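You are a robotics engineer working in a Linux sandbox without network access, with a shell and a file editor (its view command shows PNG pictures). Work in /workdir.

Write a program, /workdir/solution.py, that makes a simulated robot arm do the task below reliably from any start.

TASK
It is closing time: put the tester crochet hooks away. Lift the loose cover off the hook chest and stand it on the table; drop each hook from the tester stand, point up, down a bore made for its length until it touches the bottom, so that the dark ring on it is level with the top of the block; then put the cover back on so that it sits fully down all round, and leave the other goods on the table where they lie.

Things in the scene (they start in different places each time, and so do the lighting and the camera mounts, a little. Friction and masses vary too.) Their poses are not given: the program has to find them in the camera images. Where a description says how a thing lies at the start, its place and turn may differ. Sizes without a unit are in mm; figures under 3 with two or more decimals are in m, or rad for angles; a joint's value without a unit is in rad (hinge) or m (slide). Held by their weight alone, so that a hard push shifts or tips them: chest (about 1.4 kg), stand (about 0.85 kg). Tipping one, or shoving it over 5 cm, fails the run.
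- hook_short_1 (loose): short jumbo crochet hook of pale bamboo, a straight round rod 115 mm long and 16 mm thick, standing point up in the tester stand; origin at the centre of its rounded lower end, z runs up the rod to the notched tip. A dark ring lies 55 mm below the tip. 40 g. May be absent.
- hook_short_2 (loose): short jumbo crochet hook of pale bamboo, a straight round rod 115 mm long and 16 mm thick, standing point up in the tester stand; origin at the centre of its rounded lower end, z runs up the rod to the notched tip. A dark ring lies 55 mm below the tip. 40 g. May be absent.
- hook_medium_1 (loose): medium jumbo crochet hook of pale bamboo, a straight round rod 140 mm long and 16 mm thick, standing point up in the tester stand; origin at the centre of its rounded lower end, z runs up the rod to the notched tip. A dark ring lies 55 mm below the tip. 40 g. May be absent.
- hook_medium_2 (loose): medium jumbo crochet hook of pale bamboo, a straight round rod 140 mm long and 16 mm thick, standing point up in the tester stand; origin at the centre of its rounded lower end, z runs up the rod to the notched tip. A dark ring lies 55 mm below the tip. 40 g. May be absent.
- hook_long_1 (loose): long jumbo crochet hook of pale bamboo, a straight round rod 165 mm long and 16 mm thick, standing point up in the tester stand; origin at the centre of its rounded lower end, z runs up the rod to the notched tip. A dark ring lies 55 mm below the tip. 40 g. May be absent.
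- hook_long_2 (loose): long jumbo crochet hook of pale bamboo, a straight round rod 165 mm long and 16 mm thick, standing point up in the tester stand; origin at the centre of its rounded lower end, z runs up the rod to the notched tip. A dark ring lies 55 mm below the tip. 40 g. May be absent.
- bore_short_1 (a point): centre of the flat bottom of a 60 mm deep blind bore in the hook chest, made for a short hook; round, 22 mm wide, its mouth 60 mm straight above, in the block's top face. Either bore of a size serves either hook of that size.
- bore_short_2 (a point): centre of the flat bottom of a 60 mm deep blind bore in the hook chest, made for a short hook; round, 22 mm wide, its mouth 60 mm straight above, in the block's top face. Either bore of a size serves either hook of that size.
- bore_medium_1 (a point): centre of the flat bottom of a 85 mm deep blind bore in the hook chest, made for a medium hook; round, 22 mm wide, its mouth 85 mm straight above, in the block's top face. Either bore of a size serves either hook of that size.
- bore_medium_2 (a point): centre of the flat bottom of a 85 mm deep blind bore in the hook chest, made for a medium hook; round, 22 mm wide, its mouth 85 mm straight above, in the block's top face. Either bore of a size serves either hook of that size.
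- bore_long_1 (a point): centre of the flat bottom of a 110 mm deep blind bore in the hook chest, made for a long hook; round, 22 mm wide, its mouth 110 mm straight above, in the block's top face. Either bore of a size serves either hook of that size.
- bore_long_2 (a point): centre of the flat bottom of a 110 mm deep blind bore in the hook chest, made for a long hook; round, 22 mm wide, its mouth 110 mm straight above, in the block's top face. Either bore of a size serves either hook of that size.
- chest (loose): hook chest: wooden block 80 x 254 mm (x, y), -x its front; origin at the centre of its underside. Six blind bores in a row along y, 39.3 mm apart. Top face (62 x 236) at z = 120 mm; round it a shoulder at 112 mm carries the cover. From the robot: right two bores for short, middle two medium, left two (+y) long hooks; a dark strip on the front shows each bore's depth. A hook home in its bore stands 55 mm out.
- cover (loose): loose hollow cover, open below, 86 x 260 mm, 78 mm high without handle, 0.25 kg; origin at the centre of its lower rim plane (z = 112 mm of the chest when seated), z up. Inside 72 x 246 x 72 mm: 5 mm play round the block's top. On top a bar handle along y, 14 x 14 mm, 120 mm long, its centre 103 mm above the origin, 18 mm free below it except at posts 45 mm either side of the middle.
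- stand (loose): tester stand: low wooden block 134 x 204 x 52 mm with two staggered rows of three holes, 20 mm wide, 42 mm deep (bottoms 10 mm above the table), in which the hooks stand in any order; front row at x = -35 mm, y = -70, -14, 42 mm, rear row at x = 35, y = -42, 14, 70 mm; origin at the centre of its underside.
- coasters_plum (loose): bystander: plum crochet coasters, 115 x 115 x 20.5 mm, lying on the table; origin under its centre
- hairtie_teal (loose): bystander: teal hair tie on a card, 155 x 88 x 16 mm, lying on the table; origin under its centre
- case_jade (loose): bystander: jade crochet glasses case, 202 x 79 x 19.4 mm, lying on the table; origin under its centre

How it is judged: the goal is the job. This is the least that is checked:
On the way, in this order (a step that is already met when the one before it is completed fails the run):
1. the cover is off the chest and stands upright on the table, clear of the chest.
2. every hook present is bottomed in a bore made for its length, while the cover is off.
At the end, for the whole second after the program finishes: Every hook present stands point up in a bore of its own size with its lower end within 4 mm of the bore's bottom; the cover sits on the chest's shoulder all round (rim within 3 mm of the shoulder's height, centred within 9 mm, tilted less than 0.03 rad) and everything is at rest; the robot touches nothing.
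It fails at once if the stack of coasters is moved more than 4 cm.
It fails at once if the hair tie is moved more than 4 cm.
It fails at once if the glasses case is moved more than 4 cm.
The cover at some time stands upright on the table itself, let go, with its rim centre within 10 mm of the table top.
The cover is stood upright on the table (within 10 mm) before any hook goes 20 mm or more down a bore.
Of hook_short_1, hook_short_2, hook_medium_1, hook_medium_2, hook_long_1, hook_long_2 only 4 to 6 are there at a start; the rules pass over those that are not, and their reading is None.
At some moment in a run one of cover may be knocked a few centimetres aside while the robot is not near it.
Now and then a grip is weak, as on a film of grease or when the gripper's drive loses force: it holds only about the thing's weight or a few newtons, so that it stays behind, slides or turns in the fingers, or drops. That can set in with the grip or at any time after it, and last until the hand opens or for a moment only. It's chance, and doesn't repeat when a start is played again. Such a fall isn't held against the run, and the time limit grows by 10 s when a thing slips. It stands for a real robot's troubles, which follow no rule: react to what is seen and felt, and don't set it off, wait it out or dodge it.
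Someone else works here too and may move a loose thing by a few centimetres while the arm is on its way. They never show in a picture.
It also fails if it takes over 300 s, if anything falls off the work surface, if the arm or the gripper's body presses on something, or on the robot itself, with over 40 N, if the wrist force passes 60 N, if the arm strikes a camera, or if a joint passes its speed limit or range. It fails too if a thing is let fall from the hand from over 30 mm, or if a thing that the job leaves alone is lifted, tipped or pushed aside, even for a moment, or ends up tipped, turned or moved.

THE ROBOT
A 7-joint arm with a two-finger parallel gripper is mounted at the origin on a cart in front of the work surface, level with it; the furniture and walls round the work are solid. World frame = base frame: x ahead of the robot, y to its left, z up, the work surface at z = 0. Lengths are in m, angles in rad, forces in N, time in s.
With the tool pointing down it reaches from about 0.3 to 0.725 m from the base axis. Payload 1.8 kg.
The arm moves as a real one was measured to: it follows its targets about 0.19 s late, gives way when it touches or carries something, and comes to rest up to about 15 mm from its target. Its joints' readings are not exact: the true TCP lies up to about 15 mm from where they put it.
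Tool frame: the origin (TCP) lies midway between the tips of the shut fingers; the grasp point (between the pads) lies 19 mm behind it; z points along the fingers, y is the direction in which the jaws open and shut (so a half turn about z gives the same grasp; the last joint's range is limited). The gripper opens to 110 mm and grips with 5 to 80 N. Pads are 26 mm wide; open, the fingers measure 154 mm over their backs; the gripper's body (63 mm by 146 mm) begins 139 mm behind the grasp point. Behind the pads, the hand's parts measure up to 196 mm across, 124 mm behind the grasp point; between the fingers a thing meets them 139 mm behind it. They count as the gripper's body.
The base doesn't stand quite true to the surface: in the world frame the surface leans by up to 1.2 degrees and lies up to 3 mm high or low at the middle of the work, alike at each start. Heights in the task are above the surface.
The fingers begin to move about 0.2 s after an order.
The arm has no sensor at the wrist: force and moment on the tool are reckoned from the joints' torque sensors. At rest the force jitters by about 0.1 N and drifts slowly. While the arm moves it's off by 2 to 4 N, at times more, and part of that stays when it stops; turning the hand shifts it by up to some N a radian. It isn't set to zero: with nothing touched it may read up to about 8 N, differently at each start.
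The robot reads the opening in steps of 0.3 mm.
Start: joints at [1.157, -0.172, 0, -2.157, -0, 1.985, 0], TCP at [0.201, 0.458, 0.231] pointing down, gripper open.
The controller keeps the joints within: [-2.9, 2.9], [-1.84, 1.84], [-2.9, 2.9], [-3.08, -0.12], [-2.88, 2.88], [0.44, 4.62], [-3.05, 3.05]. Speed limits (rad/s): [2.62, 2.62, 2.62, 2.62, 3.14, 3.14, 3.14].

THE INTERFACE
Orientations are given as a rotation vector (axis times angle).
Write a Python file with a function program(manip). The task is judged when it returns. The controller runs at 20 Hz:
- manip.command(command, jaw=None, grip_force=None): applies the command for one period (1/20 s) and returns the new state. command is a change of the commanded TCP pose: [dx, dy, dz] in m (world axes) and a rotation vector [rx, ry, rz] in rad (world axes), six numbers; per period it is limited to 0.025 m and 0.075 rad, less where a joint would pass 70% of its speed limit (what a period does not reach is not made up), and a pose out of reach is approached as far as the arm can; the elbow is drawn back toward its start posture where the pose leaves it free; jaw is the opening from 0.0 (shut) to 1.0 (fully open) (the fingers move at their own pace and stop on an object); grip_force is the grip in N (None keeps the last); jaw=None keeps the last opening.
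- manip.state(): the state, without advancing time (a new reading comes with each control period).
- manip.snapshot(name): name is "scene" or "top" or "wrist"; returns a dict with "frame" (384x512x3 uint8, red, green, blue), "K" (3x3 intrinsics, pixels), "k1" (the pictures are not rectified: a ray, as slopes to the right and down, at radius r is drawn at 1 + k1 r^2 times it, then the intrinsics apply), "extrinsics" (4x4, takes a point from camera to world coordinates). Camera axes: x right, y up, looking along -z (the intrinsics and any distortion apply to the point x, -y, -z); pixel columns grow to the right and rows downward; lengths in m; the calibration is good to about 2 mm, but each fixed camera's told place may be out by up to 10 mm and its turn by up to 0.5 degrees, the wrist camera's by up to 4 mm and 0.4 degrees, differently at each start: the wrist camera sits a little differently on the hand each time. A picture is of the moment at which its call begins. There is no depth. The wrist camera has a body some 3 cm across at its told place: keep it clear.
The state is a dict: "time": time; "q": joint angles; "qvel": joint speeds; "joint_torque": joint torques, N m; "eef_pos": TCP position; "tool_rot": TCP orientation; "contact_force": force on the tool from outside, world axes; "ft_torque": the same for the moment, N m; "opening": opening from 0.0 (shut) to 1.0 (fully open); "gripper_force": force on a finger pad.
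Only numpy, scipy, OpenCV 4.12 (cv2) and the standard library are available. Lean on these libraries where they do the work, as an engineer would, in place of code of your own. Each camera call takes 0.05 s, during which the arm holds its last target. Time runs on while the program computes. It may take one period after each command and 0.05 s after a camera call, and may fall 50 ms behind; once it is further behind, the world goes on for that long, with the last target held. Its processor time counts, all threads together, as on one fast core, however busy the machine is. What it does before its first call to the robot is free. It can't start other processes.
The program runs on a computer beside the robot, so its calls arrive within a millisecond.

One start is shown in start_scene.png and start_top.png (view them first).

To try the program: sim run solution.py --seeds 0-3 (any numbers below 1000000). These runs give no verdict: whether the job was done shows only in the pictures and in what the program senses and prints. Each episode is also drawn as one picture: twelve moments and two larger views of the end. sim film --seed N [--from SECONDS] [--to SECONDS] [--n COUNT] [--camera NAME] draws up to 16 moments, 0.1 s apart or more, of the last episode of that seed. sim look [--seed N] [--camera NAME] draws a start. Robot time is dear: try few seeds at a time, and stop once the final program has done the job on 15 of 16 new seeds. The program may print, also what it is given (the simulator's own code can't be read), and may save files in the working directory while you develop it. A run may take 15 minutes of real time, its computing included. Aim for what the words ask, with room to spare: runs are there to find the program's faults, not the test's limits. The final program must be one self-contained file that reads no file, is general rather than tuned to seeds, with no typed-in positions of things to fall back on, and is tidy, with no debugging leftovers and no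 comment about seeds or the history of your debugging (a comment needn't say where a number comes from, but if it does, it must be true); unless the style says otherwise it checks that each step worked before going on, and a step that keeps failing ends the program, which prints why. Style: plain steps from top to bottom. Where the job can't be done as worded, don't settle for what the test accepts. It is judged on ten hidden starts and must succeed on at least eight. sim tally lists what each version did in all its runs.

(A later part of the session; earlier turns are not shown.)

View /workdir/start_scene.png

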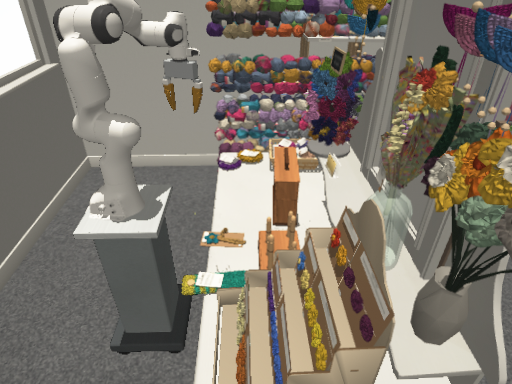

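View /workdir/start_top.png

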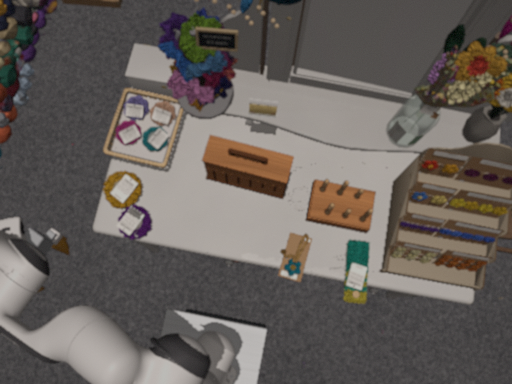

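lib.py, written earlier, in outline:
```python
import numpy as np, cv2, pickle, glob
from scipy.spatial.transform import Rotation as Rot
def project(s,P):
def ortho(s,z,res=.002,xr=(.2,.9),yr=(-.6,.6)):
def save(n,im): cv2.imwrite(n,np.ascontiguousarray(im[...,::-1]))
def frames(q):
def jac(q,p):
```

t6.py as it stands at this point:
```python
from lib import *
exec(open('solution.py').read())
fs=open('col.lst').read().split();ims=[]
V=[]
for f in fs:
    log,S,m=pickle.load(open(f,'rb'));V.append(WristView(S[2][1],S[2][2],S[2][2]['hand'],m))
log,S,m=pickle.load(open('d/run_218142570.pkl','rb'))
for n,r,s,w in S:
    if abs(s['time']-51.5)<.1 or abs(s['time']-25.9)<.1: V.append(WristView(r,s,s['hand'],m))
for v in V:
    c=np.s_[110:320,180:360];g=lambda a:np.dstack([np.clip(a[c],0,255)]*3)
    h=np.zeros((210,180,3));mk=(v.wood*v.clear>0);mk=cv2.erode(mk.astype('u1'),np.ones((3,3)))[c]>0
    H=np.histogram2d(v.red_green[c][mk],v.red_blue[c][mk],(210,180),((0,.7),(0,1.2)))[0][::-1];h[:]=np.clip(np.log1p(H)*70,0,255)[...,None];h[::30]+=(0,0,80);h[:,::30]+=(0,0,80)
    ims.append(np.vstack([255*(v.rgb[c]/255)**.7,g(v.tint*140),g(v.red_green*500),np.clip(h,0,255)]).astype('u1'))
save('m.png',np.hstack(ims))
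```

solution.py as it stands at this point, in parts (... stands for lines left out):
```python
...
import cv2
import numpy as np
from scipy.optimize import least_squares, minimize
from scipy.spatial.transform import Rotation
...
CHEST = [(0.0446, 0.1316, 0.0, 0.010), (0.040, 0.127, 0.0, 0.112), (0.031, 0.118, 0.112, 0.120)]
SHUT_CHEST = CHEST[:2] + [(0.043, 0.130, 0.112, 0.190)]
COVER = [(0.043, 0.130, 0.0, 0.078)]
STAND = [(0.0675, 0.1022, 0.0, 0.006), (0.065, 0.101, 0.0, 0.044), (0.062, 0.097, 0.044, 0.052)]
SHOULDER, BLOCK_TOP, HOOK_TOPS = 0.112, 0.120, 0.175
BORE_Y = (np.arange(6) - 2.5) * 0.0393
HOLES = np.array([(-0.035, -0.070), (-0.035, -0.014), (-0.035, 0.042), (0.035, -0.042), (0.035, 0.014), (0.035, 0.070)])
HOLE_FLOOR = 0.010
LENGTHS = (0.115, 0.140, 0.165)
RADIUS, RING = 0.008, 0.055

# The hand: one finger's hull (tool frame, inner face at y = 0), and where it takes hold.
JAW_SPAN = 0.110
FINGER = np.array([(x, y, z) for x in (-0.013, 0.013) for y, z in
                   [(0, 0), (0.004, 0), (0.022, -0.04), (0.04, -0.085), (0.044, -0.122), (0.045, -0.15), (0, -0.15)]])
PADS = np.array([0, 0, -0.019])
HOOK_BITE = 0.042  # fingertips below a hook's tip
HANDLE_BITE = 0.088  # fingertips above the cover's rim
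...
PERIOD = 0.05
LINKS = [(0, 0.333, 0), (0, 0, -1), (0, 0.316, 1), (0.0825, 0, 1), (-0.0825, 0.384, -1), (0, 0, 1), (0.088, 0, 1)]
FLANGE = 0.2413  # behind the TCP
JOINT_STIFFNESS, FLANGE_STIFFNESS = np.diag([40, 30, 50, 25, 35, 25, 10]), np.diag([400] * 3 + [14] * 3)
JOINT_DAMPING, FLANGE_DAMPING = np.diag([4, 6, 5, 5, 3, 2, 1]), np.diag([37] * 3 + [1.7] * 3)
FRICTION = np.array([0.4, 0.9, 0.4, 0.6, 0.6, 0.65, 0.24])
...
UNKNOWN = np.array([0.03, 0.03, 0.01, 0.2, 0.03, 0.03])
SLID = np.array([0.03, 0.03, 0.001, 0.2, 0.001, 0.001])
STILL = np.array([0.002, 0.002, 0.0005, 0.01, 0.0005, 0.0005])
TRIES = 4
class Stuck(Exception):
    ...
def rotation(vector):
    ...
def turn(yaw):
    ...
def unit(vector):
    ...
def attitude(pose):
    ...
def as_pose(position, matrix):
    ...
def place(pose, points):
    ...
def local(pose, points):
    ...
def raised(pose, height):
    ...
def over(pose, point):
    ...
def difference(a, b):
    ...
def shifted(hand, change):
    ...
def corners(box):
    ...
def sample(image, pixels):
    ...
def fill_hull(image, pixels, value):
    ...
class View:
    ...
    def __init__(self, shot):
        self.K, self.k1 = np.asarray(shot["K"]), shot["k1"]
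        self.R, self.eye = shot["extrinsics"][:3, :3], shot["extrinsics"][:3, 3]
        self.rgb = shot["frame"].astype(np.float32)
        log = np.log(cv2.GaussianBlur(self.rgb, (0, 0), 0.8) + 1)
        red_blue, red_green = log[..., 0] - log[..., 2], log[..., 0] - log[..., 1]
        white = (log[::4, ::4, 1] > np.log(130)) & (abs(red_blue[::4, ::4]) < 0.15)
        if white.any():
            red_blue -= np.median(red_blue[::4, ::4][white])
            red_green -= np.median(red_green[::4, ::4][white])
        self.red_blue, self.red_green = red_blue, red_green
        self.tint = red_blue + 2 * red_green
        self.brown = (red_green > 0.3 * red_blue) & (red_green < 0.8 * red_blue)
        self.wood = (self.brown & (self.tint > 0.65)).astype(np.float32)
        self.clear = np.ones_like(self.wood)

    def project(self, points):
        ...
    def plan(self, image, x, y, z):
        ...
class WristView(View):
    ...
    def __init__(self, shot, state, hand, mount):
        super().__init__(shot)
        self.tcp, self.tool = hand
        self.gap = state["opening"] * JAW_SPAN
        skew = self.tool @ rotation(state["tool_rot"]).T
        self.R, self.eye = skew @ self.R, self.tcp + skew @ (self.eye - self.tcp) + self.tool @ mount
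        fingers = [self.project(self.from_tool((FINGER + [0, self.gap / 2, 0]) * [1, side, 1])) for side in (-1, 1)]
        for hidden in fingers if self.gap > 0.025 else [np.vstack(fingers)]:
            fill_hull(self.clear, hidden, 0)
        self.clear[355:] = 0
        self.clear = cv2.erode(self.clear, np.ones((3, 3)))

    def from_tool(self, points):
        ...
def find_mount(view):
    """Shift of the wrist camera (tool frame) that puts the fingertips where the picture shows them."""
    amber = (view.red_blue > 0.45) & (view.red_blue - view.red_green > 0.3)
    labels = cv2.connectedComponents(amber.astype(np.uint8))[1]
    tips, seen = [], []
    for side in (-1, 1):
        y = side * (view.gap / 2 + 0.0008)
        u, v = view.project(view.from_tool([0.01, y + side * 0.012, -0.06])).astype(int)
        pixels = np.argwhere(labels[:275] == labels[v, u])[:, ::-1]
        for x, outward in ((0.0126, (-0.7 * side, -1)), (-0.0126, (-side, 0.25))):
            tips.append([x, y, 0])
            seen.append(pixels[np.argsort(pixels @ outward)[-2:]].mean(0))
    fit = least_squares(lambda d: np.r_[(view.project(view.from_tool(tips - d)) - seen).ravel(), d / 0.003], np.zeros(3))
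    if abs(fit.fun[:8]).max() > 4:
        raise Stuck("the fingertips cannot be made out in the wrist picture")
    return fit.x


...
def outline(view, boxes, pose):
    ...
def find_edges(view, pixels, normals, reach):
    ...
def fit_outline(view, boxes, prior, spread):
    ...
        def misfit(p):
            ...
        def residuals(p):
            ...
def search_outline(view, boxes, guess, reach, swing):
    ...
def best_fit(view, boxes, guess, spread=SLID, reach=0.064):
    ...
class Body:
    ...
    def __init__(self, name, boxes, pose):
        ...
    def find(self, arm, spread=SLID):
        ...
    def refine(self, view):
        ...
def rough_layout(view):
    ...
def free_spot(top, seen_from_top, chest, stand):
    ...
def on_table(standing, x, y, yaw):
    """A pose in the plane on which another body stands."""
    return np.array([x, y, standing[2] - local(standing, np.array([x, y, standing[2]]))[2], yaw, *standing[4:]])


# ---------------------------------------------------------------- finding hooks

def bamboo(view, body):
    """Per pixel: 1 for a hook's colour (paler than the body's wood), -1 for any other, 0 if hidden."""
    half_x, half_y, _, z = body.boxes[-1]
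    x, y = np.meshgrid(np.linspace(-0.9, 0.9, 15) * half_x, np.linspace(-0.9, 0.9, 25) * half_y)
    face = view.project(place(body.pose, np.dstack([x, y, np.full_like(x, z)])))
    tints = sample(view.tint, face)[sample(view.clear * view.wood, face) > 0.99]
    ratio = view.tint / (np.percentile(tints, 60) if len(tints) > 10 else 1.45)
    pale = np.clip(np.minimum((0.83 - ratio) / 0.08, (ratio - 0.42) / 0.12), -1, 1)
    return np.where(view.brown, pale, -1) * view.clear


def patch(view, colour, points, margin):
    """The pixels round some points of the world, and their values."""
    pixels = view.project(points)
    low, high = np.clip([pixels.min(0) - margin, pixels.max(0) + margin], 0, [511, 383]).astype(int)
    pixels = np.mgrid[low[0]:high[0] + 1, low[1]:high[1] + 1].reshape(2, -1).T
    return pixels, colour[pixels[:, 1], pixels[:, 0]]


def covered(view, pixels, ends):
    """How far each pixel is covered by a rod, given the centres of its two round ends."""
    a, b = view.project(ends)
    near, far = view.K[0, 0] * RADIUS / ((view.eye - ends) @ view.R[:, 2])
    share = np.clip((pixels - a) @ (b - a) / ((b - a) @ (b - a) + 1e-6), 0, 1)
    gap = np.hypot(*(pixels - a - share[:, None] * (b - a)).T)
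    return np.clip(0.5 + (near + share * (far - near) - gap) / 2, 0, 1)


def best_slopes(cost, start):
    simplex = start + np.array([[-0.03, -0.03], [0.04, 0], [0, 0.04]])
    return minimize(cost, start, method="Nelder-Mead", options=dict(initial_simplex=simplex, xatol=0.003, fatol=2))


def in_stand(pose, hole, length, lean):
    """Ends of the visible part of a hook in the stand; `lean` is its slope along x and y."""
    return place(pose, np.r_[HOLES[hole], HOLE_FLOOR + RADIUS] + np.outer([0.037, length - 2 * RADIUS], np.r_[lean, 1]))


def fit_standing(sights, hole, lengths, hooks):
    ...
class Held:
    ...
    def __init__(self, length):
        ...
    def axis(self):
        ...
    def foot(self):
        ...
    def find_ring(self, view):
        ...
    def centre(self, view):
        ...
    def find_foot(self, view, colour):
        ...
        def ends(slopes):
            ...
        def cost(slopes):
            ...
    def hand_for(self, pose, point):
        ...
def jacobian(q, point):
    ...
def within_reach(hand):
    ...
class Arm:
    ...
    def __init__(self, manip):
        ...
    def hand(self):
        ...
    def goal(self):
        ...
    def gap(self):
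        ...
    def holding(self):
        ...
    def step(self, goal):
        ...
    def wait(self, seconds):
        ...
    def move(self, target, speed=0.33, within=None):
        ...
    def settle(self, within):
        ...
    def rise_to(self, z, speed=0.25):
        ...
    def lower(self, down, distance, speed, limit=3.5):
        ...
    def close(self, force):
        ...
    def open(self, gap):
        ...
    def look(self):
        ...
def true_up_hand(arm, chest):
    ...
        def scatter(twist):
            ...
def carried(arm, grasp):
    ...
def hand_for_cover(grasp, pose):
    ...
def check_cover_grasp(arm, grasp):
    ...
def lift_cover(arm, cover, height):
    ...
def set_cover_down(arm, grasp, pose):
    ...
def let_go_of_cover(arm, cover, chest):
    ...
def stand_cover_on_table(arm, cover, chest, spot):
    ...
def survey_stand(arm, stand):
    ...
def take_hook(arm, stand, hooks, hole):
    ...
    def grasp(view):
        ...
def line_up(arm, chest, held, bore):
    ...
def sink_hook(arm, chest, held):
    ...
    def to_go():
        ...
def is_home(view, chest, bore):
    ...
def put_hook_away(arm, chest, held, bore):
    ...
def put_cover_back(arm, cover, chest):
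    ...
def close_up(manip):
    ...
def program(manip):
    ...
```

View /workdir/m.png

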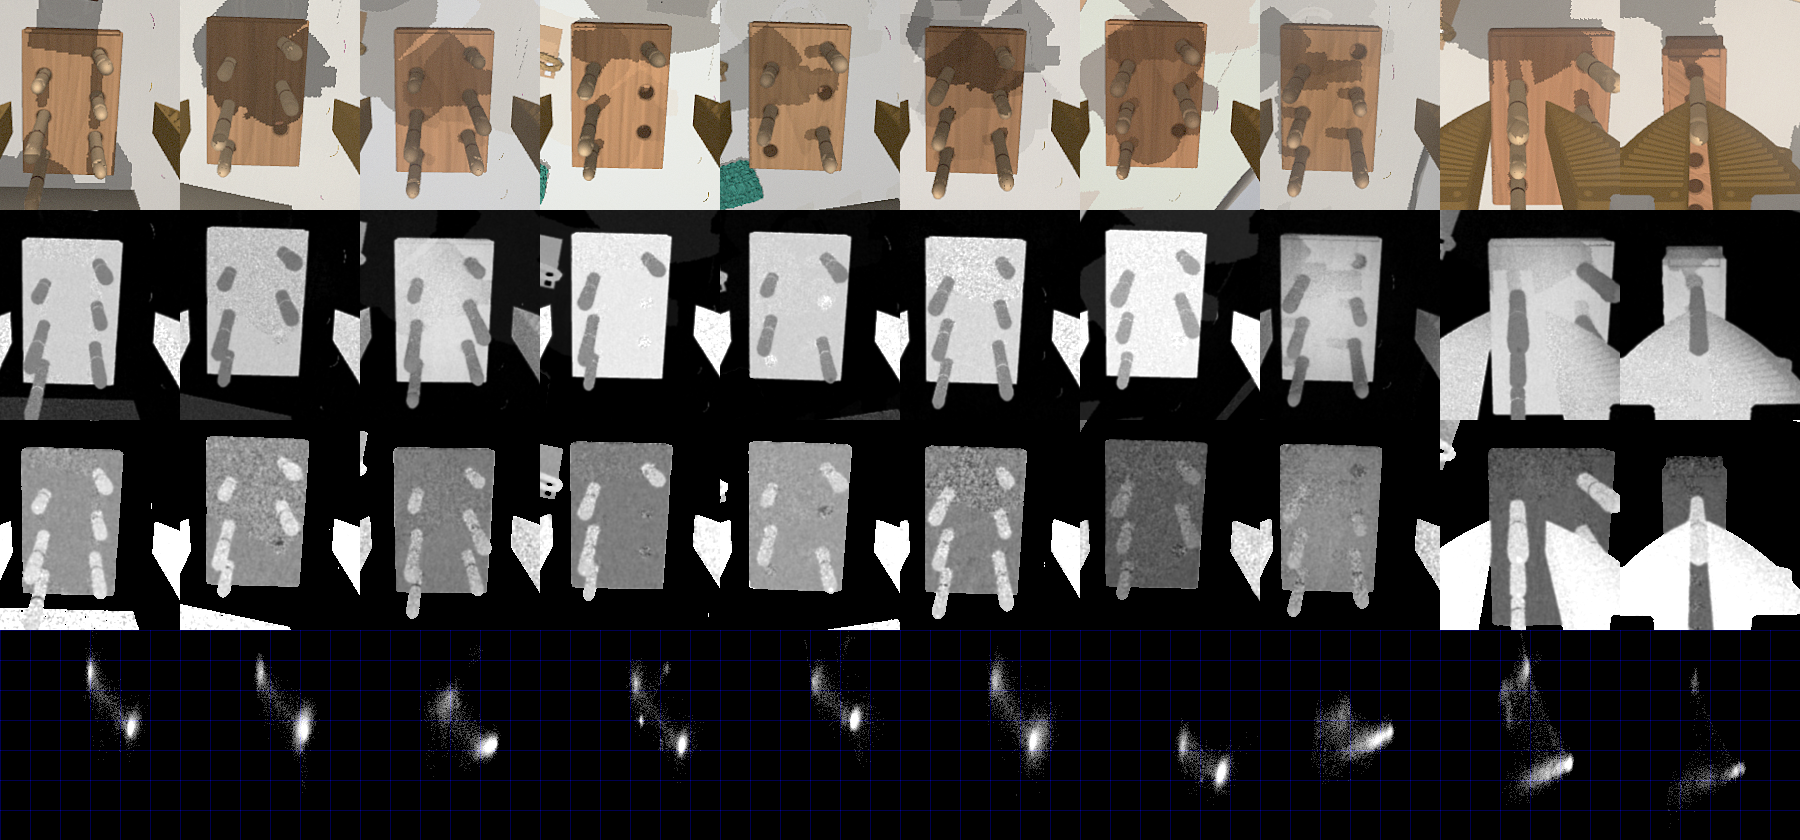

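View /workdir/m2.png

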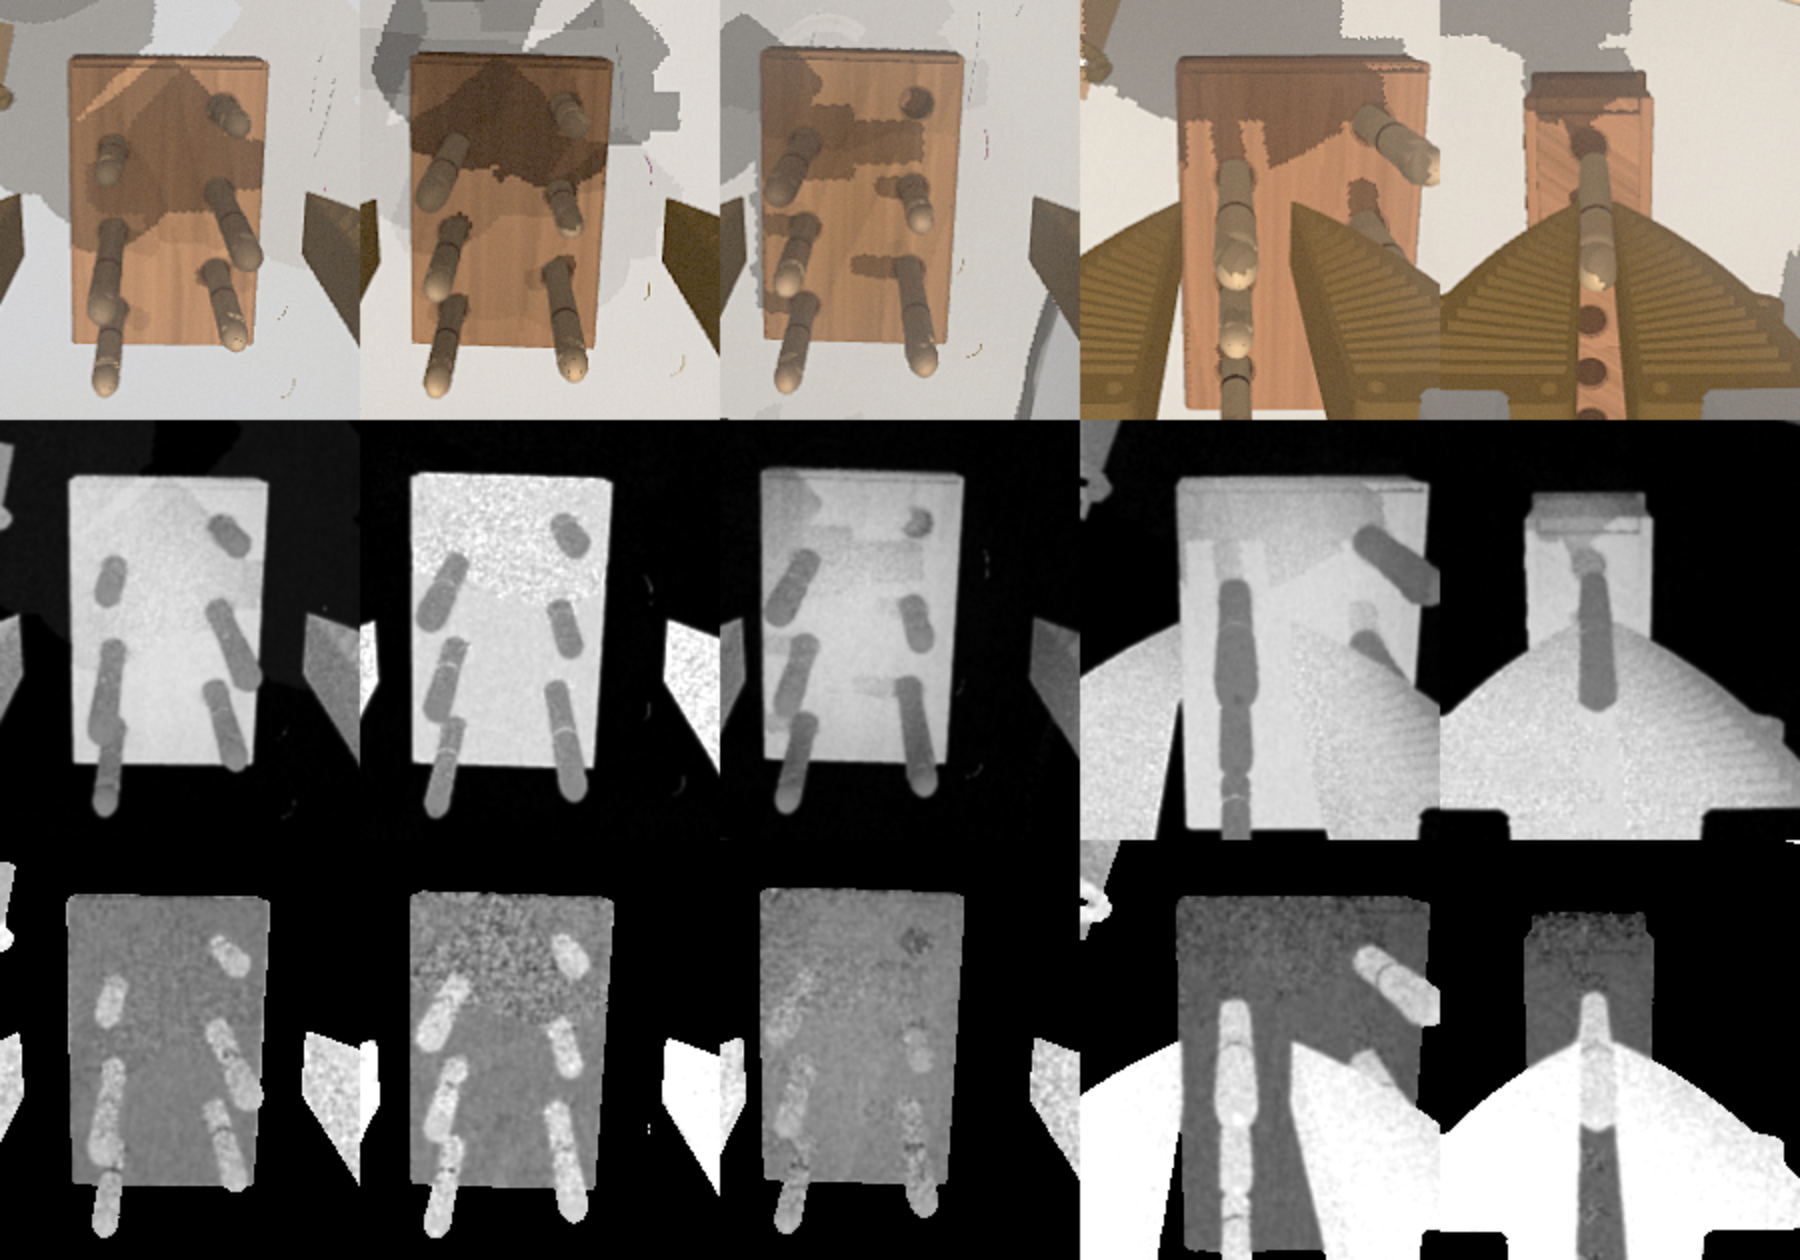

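```bash
cd /workdir; python3 -c "
from lib import *
fs=open('col.lst').read().split();fs=[fs[2],fs[7],'d/run_218142570.pkl'];R=[]
for f in fs:
    log,S,m=pickle.load(open(f,'rb'));R.append(np.hstack([S[i][1]['frame'] for i in (0,2,3)]))
save('m.png',np.vstack(R))"
```

View /workdir/m.png

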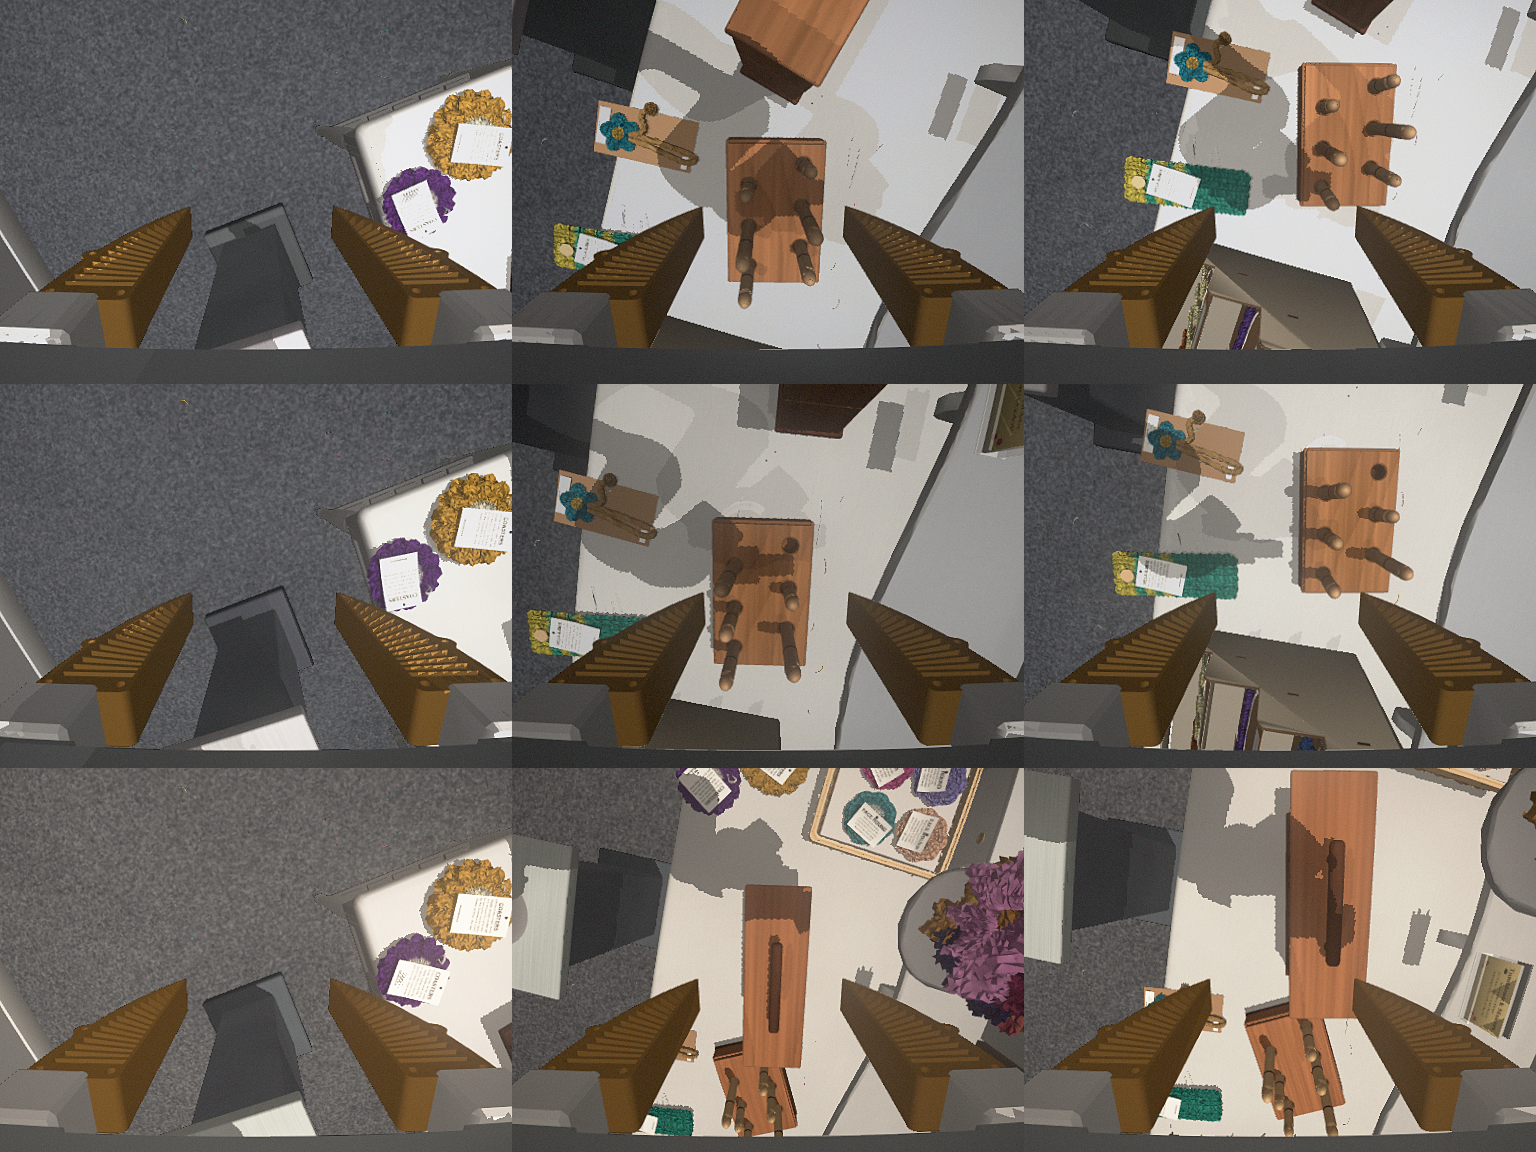

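```bash
cd /workdir; cat > t8.py <<'E'
exec(open('t6.py').read().split('for v in V:')[0])
for i in (2,7,8,9,1):
    v=V[i];I=cv2.GaussianBlur(v.rgb,(0,0),.8);R=I[...,0];M=I[...,1:].mean(2)
    mk=np.zeros(R.shape,bool);mk[120:300,180:340]=1;mk&=cv2.erode((v.wood*v.clear),np.ones((7,7)))>0
    out=[]
    for th in (0,100,150,180,200,220):
        for sg in (6,10,15,22,32):
            H=cv2.GaussianBlur(np.maximum(v.rgb.mean(2)-th,0),(0,0),sg)
            X=np.c_[R[mk],H[mk],np.ones(mk.sum())];y=M[mk];w=np.ones(len(y),bool)
            for _ in range(8):
                c=np.linalg.lstsq(X[w],y[w],rcond=None)[0];e=y-X@c;w=e<max(np.percentile(e,60),1.5)
            out.append((round(float(np.median(abs(e))),3),th,sg,c.round(3)))
    print(i,sorted(out,key=lambda o:o[0])[:5],np.percentile(v.rgb.mean(2),90))
E
python3 t8.py
```

```text
2 [(0.672, 100, 22, array([0.534, 0.105, 2.756])), (0.72, 0, 22, array([ 0.527,  0.078, -2.143])), (0.738, 150, 22, array([0.54 , 0.209, 2.723])), (0.743, 100, 32, array([0.531, 0.123, 1.949])), (0.748, 100, 15, array([0.536, 0.102, 2.978]))] 195.66667
7 [(0.927, 100, 32, array([0.516, 0.213, 3.035])), (1.008, 100, 22, array([0.511, 0.188, 5.487])), (1.026, 150, 32, array([0.517, 0.517, 3.356])), (1.089, 0, 32, array([ 0.514,  0.163, -9.815])), (1.092, 150, 22, array([0.515, 0.458, 5.375]))] 184.33333
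8 [(1.325, 0, 32, array([ 0.475,  0.109, -2.446])), (1.458, 180, 32, array([0.474, 0.339, 8.035])), (1.467, 100, 32, array([0.473, 0.091, 7.456])), (1.472, 150, 32, array([0.474, 0.162, 8.03 ])), (1.492, 200, 32, array([0.472, 0.911, 8.446]))] 208.66667
9 [(0.682, 0, 32, array([  0.452,   0.256, -17.197])), (0.771, 100, 32, array([0.444, 0.333, 3.532])), (0.926, 150, 32, array([0.438, 0.631, 6.16 ])), (0.995, 180, 32, array([0.438, 1.369, 6.376])), (1.359, 220, 32, array([   0.473, -598.142,   13.812]))] 203.33333
1 [(0.64, 0, 6, array([0.566, 0.001, 0.296])), (0.64, 0, 22, array([ 0.567, -0.   ,  0.316])), (0.64, 0, 32, array([ 0.567, -0.001,  0.344])), (0.64, 100, 32, array([ 0.567, -0.   ,  0.312])), (0.64, 150, 32, array([ 0.567, -0.001,  0.312]))] 207.0
```

```bash
cd /workdir; python3 - <<'E'
s=open('solution.py').read()
def rep(a,b):
    global s
    assert s.count(a)==1,a
    s=s.replace(a,b)
a=s.index('def bamboo');b=s.index('def patch')
s=s[:a]+'''def bamboo(view, body):
    """Per pixel: 1 for a hook's colour (paler than the body's wood), -1 for any other, 0 if hidden.

    On wood, green and blue are a fixed share of red, plus the glare that the bright table
    spreads round it; both are fitted on the body itself.
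    """
    smooth = cv2.GaussianBlur(view.rgb, (0, 0), 0.8)
    red, rest = smooth[..., 0], smooth[..., 1:].mean(2)
    bright = cv2.resize(np.maximum(view.rgb.mean(2) - 100, 0), None, fx=0.25, fy=0.25, interpolation=cv2.INTER_AREA)
    glare = [cv2.resize(cv2.GaussianBlur(bright, (0, 0), sigma), None, fx=4, fy=4) for sigma in (5, 9)]
    terms = np.dstack([red, *glare, np.ones_like(red)])
    on_body = np.zeros_like(red)
    fill_hull(on_body, view.project(place(body.pose, corners(body.boxes[1]))), 1)
    on_body = cv2.erode(on_body * view.wood * view.clear, np.ones((5, 5))) > 0
    known, values = terms[on_body][::3].astype(float), rest[on_body][::3]
    prior, weight = np.array([0.54, 0, 0, 0]), np.diag([300, 30, 30, 3])
    keep = np.ones(len(values), bool)
    for _ in range(6):
        fit = np.linalg.lstsq(np.r_[known[keep], weight], np.r_[values[keep], weight @ prior], rcond=None)[0]
        excess = values - known @ fit
        keep = excess < max(np.percentile(np.r_[excess, 0], 60), 1.5)
    veil = terms[..., 1:] @ fit[1:] / (1 - fit[0])
    pallor = (rest - terms @ fit) / np.maximum(red - veil, 10)
    view.pallor = pallor
    return np.clip(np.minimum((pallor - 0.055) / 0.025, (0.24 - pallor) / 0.05), -1, 1) * view.clear


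'''+s[b:]
rep('''        self.brown = (red_green > 0.3 * red_blue) & (red_green < 0.8 * red_blue)
        self.wood = (self.brown & (self.tint > 0.65)).astype(np.float32)
''','''        brown = (red_green > 0.3 * red_blue) & (red_green < 0.8 * red_blue)
        self.wood = (brown & (self.tint > 0.55)).astype(np.float32)
''')
rep('self.clear[355:]','self.clear[340:]')
rep('''    amber = (view.red_blue > 0.45) & (view.red_blue - view.red_green > 0.3)
''','''    amber = (view.red_blue > 0.33) & (view.red_blue - view.red_green > 0.22)
''')
open('solution.py','w').write(s)
E
cat > t9.py <<'E'
exec(open('t6.py').read().split('for v in V:')[0])
def dbg(*a):pass
import time
for i,v in enumerate(V):
    if i<8 : g=over;p=np.array([0,0,.008,np.arctan2(v.tool[1,1],v.tool[0,1]),-.02,-.005]);p[:2]=(v.tcp-.03*v.tool[:,0])[:2];B=STAND
    elif i==8: p=np.array([0.6065,-0.2528,0.0088,0.4535,0.0037,-0.0082]);B=STAND
    else: p=np.array([ 0.5815,0.033,0.0046,0.1709,0.0039,-0.008 ]);B=CHEST
    b=Body('',B,best_fit(v,B,p)[0]);t=time.time();m=bamboo(v,b);print(time.time()-t)
    c=np.s_[110:320,180:360];g=lambda a:np.dstack([np.clip(a[c],0,255)]*3)
    ims.append(np.vstack([255*(v.rgb[c]/255)**.7,g(v.pallor*1000+50),g(m*127+127)]).astype('u1'))
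save('m.png',np.hstack(ims))
E
python3 t9.py
```

View /workdir/m.png

```text
0.0482182502746582
0.030709266662597656
0.035115957260131836
0.03670167922973633
0.029218673706054688
0.04577827453613281
0.028621196746826172
0.029692888259887695
0.02871394157409668
0.031245946884155273
```

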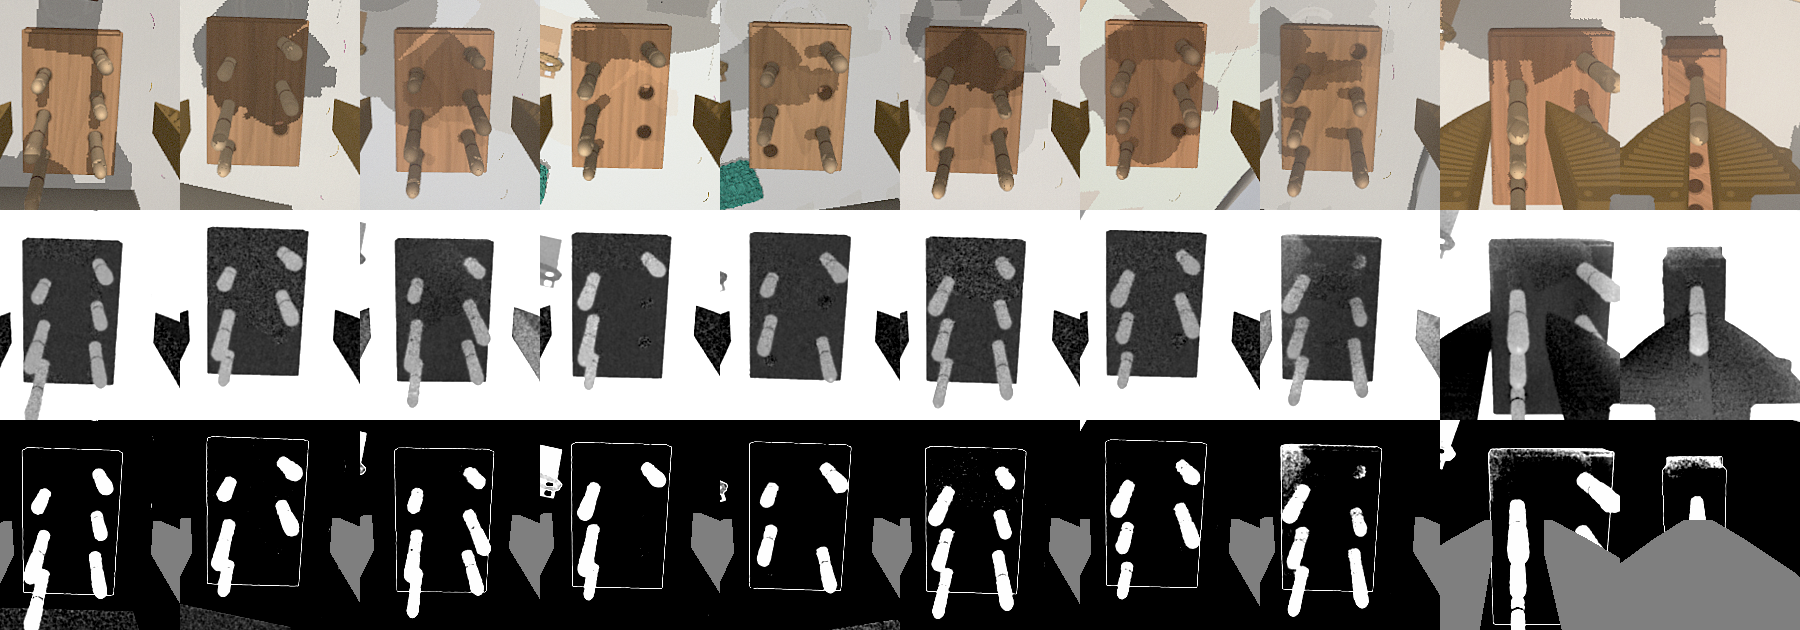

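```bash
cd /workdir; cat > t8.py <<'E'
exec(open('t6.py').read().split('for v in V:')[0])
for i in (2,7,8,9):
  for gm in (1,1.6,2.2):
    v=V[i];L=(v.rgb/255)**gm;I=cv2.GaussianBlur(L,(0,0),.8);R=I[...,0];M=I[...,1:].mean(2)
    mk=np.zeros(R.shape,bool);mk[120:300,180:340]=1;mk&=cv2.erode((v.wood*v.clear),np.ones((7,7)))>0
    out=[]
    for th in (0,100,150,180):
        for sg in (10,15,22,32,45):
            H=cv2.GaussianBlur(np.maximum(L.mean(2)-(th/255)**gm,0),(0,0),sg)
            X=np.c_[R[mk],H[mk],np.ones(mk.sum())];y=M[mk];w=np.ones(len(y),bool);k=255/gm*y**(1/gm-1);X=X*k[:,None];y=y*k
            for _ in range(8):
                c=np.linalg.lstsq(X[w],y[w],rcond=None)[0];e=y-X@c;w=e<max(np.percentile(e,60),1.5)
            out.append((round(float(np.median(abs(e))),3),th,sg,c.round(3)))
    print(i,gm,sorted(out,key=lambda o:o[0])[:3])
E
python3 t8.py
```

```text
2 1 [(0.678, 100, 22, array([0.534, 0.104, 0.011])), (0.725, 0, 22, array([ 0.527,  0.077, -0.008])), (0.746, 150, 22, array([0.54 , 0.206, 0.011]))]
2 1.6 [(0.625, 100, 22, array([0.388, 0.071, 0.003])), (0.652, 0, 22, array([ 0.384,  0.056, -0.004])), (0.675, 150, 22, array([0.392, 0.13 , 0.004]))]
2 2.2 [(0.597, 100, 22, array([0.286, 0.045, 0.001])), (0.612, 0, 22, array([ 0.284,  0.038, -0.002])), (0.624, 150, 22, array([0.289, 0.08 , 0.001]))]
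7 1 [(0.98, 100, 32, array([0.515, 0.214, 0.012])), (1.056, 100, 22, array([0.511, 0.189, 0.022])), (1.088, 150, 32, array([0.517, 0.519, 0.013]))]
7 1.6 [(0.903, 100, 32, array([0.379, 0.143, 0.001])), (0.942, 100, 22, array([0.372, 0.135, 0.008])), (0.988, 150, 32, array([0.378, 0.318, 0.002]))]
7 2.2 [(0.842, 100, 22, array([0.278, 0.091, 0.002])), (0.888, 150, 22, array([0.278, 0.188, 0.003])), (0.909, 100, 32, array([ 0.285,  0.09 , -0.002]))]
8 1 [(1.136, 0, 45, array([ 0.485,  0.192, -0.054])), (1.328, 0, 32, array([ 0.475,  0.11 , -0.01 ])), (1.334, 100, 45, array([0.479, 0.2  , 0.013]))]
8 1.6 [(1.12, 0, 45, array([ 0.34 ,  0.142, -0.028])), (1.295, 100, 45, array([ 0.338,  0.133, -0.   ])), (1.333, 180, 45, array([0.337, 0.383, 0.006]))]
8 2.2 [(1.131, 0, 45, array([ 0.243,  0.09 , -0.013])), (1.273, 100, 45, array([ 0.242,  0.083, -0.003])), (1.274, 180, 45, array([0.241, 0.221, 0.   ]))]
9 1 [(0.68, 0, 45, array([ 0.466,  0.241, -0.073])), (0.719, 0, 32, array([ 0.45 ,  0.259, -0.068])), (0.723, 100, 45, array([ 0.463,  0.327, -0.002]))]
9 1.6 [(0.65, 0, 45, array([ 0.342,  0.19 , -0.051])), (0.681, 0, 32, array([ 0.33 ,  0.197, -0.045])), (0.694, 100, 45, array([ 0.34 ,  0.232, -0.023]))]
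9 2.2 [(0.619, 0, 45, array([ 0.254,  0.141, -0.034])), (0.672, 100, 45, array([ 0.253,  0.162, -0.023])), (0.688, 0, 32, array([ 0.244,  0.135, -0.026]))]
```

```bash
cd /workdir; python3 - <<'E'
s=open('solution.py').read()
def rep(a,b):
    global s
    assert s.count(a)==1,a
    s=s.replace(a,b)
a=s.index('    smooth = cv2.GaussianBlur(view.rgb');b=s.index('    view.pallor')
s=s[:a]+'''    light = cv2.pow(view.rgb / 255, GAMMA)
    smooth = cv2.GaussianBlur(light, (0, 0), 0.8) + 1e-4
    red, rest = smooth[..., 0], (smooth[..., 1] + smooth[..., 2]) / 2
    bright = cv2.resize(np.maximum(light[..., 1] - 0.1, 0), None, fx=0.25, fy=0.25, interpolation=cv2.INTER_AREA)
    glare = [cv2.resize(cv2.GaussianBlur(bright, (0, 0), sigma), None, fx=4, fy=4) for sigma in (5, 11)]
    terms = np.dstack([red, *glare, np.ones_like(red)])
    on_body = np.zeros_like(red)
    fill_hull(on_body, view.project(place(body.pose, corners(body.boxes[1]))), 1)
    on_body = cv2.erode(on_body * view.wood * view.clear, np.ones((5, 5))) > 0
    levels = 255 / GAMMA * rest[on_body][::3] ** (1 / GAMMA - 1)
    known, values = terms[on_body][::3] * levels[:, None], rest[on_body][::3] * levels
    prior, weight = np.array([0.28, 0, 0, 0]), np.diag([300, 30, 30, 300])
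    keep = np.ones(len(values), bool)
    for _ in range(6):
        fit = np.linalg.lstsq(np.r_[known[keep], weight], np.r_[values[keep], weight @ prior], rcond=None)[0]
        excess = values - known @ fit
        keep = excess < max(np.percentile(np.r_[excess, 0], 60), 1.5)
    veil = terms[..., 1:] @ fit[1:] / (1 - fit[0])
    pallor = (np.maximum(rest - veil, 0) / np.maximum(red - veil, 1e-3)) ** (1 / GAMMA) - fit[0] ** (1 / GAMMA)
'''+s[b:]
rep('RADIUS, RING = 0.008, 0.055\n','RADIUS, RING = 0.008, 0.055\nGAMMA = 2.2\n')
rep('[0.037, length - 2 * RADIUS]','[0.037, length - 0.018]')
open('solution.py','w').write(s)
E
python3 t9.py >/dev/null
```

View /workdir/m.png

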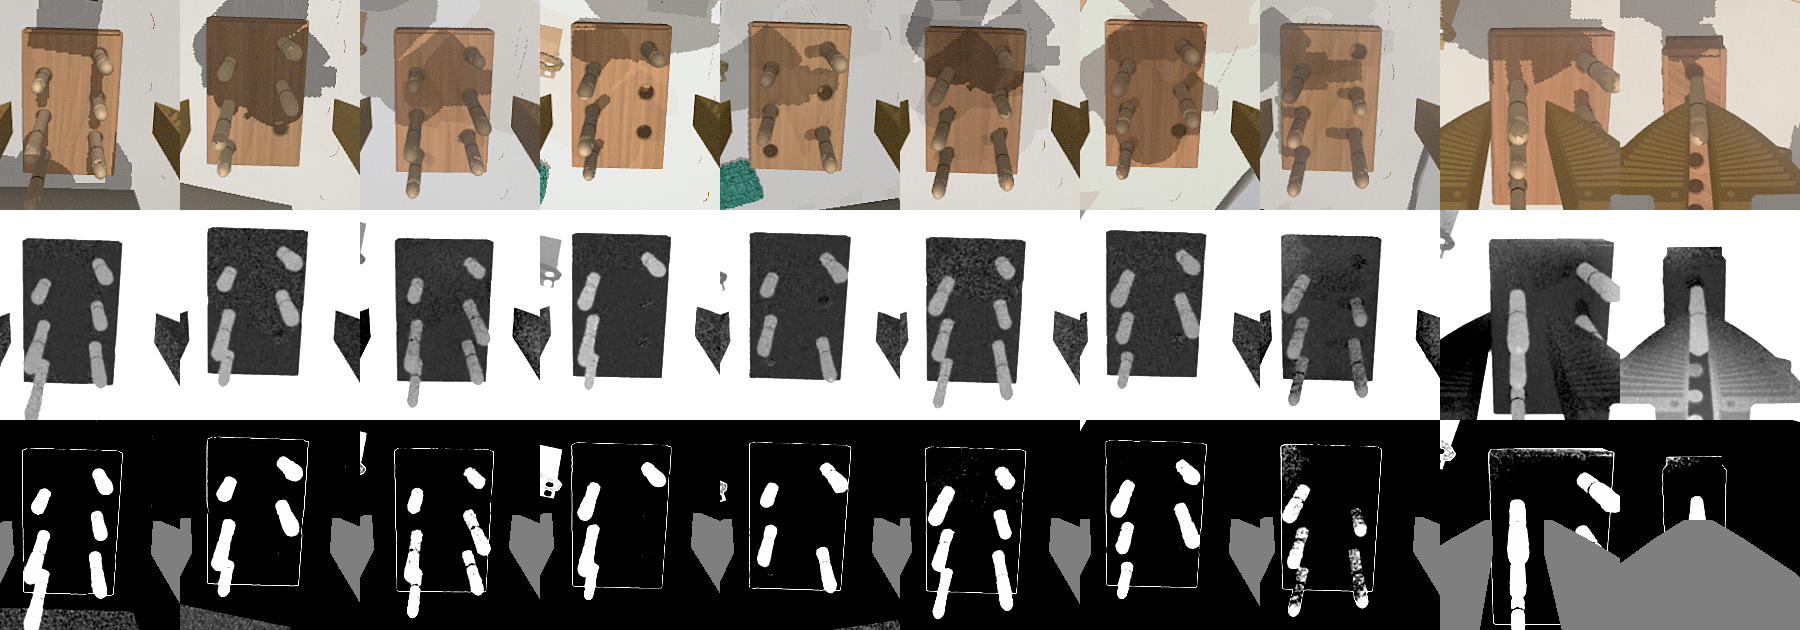

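```bash
cd /workdir; cat > t10.py <<'E'
exec(open('t6.py').read().split('for v in V:')[0])
def dbg(*a):pass
src=open('solution.py').read();a=src.index('def bamboo');b=src.index('def patch');fn=src[a:b]
B=[]
for i,v in enumerate(V):
    if i<8 : p=np.array([0,0,.008,np.arctan2(v.tool[1,1],v.tool[0,1]),-.02,-.005]);p[:2]=(v.tcp-.03*v.tool[:,0])[:2];bx=STAND
    elif i==8: p=np.array([0.6065,-0.2528,0.0088,0.4535,0.0037,-0.0082]);bx=STAND
    else: p=np.array([ 0.5815,0.033,0.0046,0.1709,0.0039,-0.008 ]);bx=CHEST
    B.append(Body('',bx,best_fit(v,bx,p)[0]))
rows=[]
for gm,th,sp in[(2.2,0,0),(1.6,0,0),(1.6,.1,0),(2.2,0,1),(1.6,0,1),(1.6,.2,1)]:
    GAMMA=gm;f=fn.replace('- 0.1, 0)',f'- {th}, 0)').replace('0.28',str(.56**gm))
    if sp: f=f.replace('np.ones_like(red)])','np.ones_like(red),*((np.mgrid[:384,:512]-np.array([190,256])[:,None,None])/100)])').replace(', 0, 0, 0])',',0,0,0,0,0])').replace('30, 300])','30,300,300,300])')
    exec(f);r=[]
    for i in(2,7,8,9):
        m=bamboo(V[i],B[i]);c=np.s_[120:320,190:340];r+=[np.clip(V[i].pallor*1000+50,0,255)[c],(m*127+127)[c]]
    rows.append(np.hstack(r))
cv2.imwrite('m.png',np.vstack(rows).astype('u1'))
E
python3 t10.py
```

View /workdir/m.png

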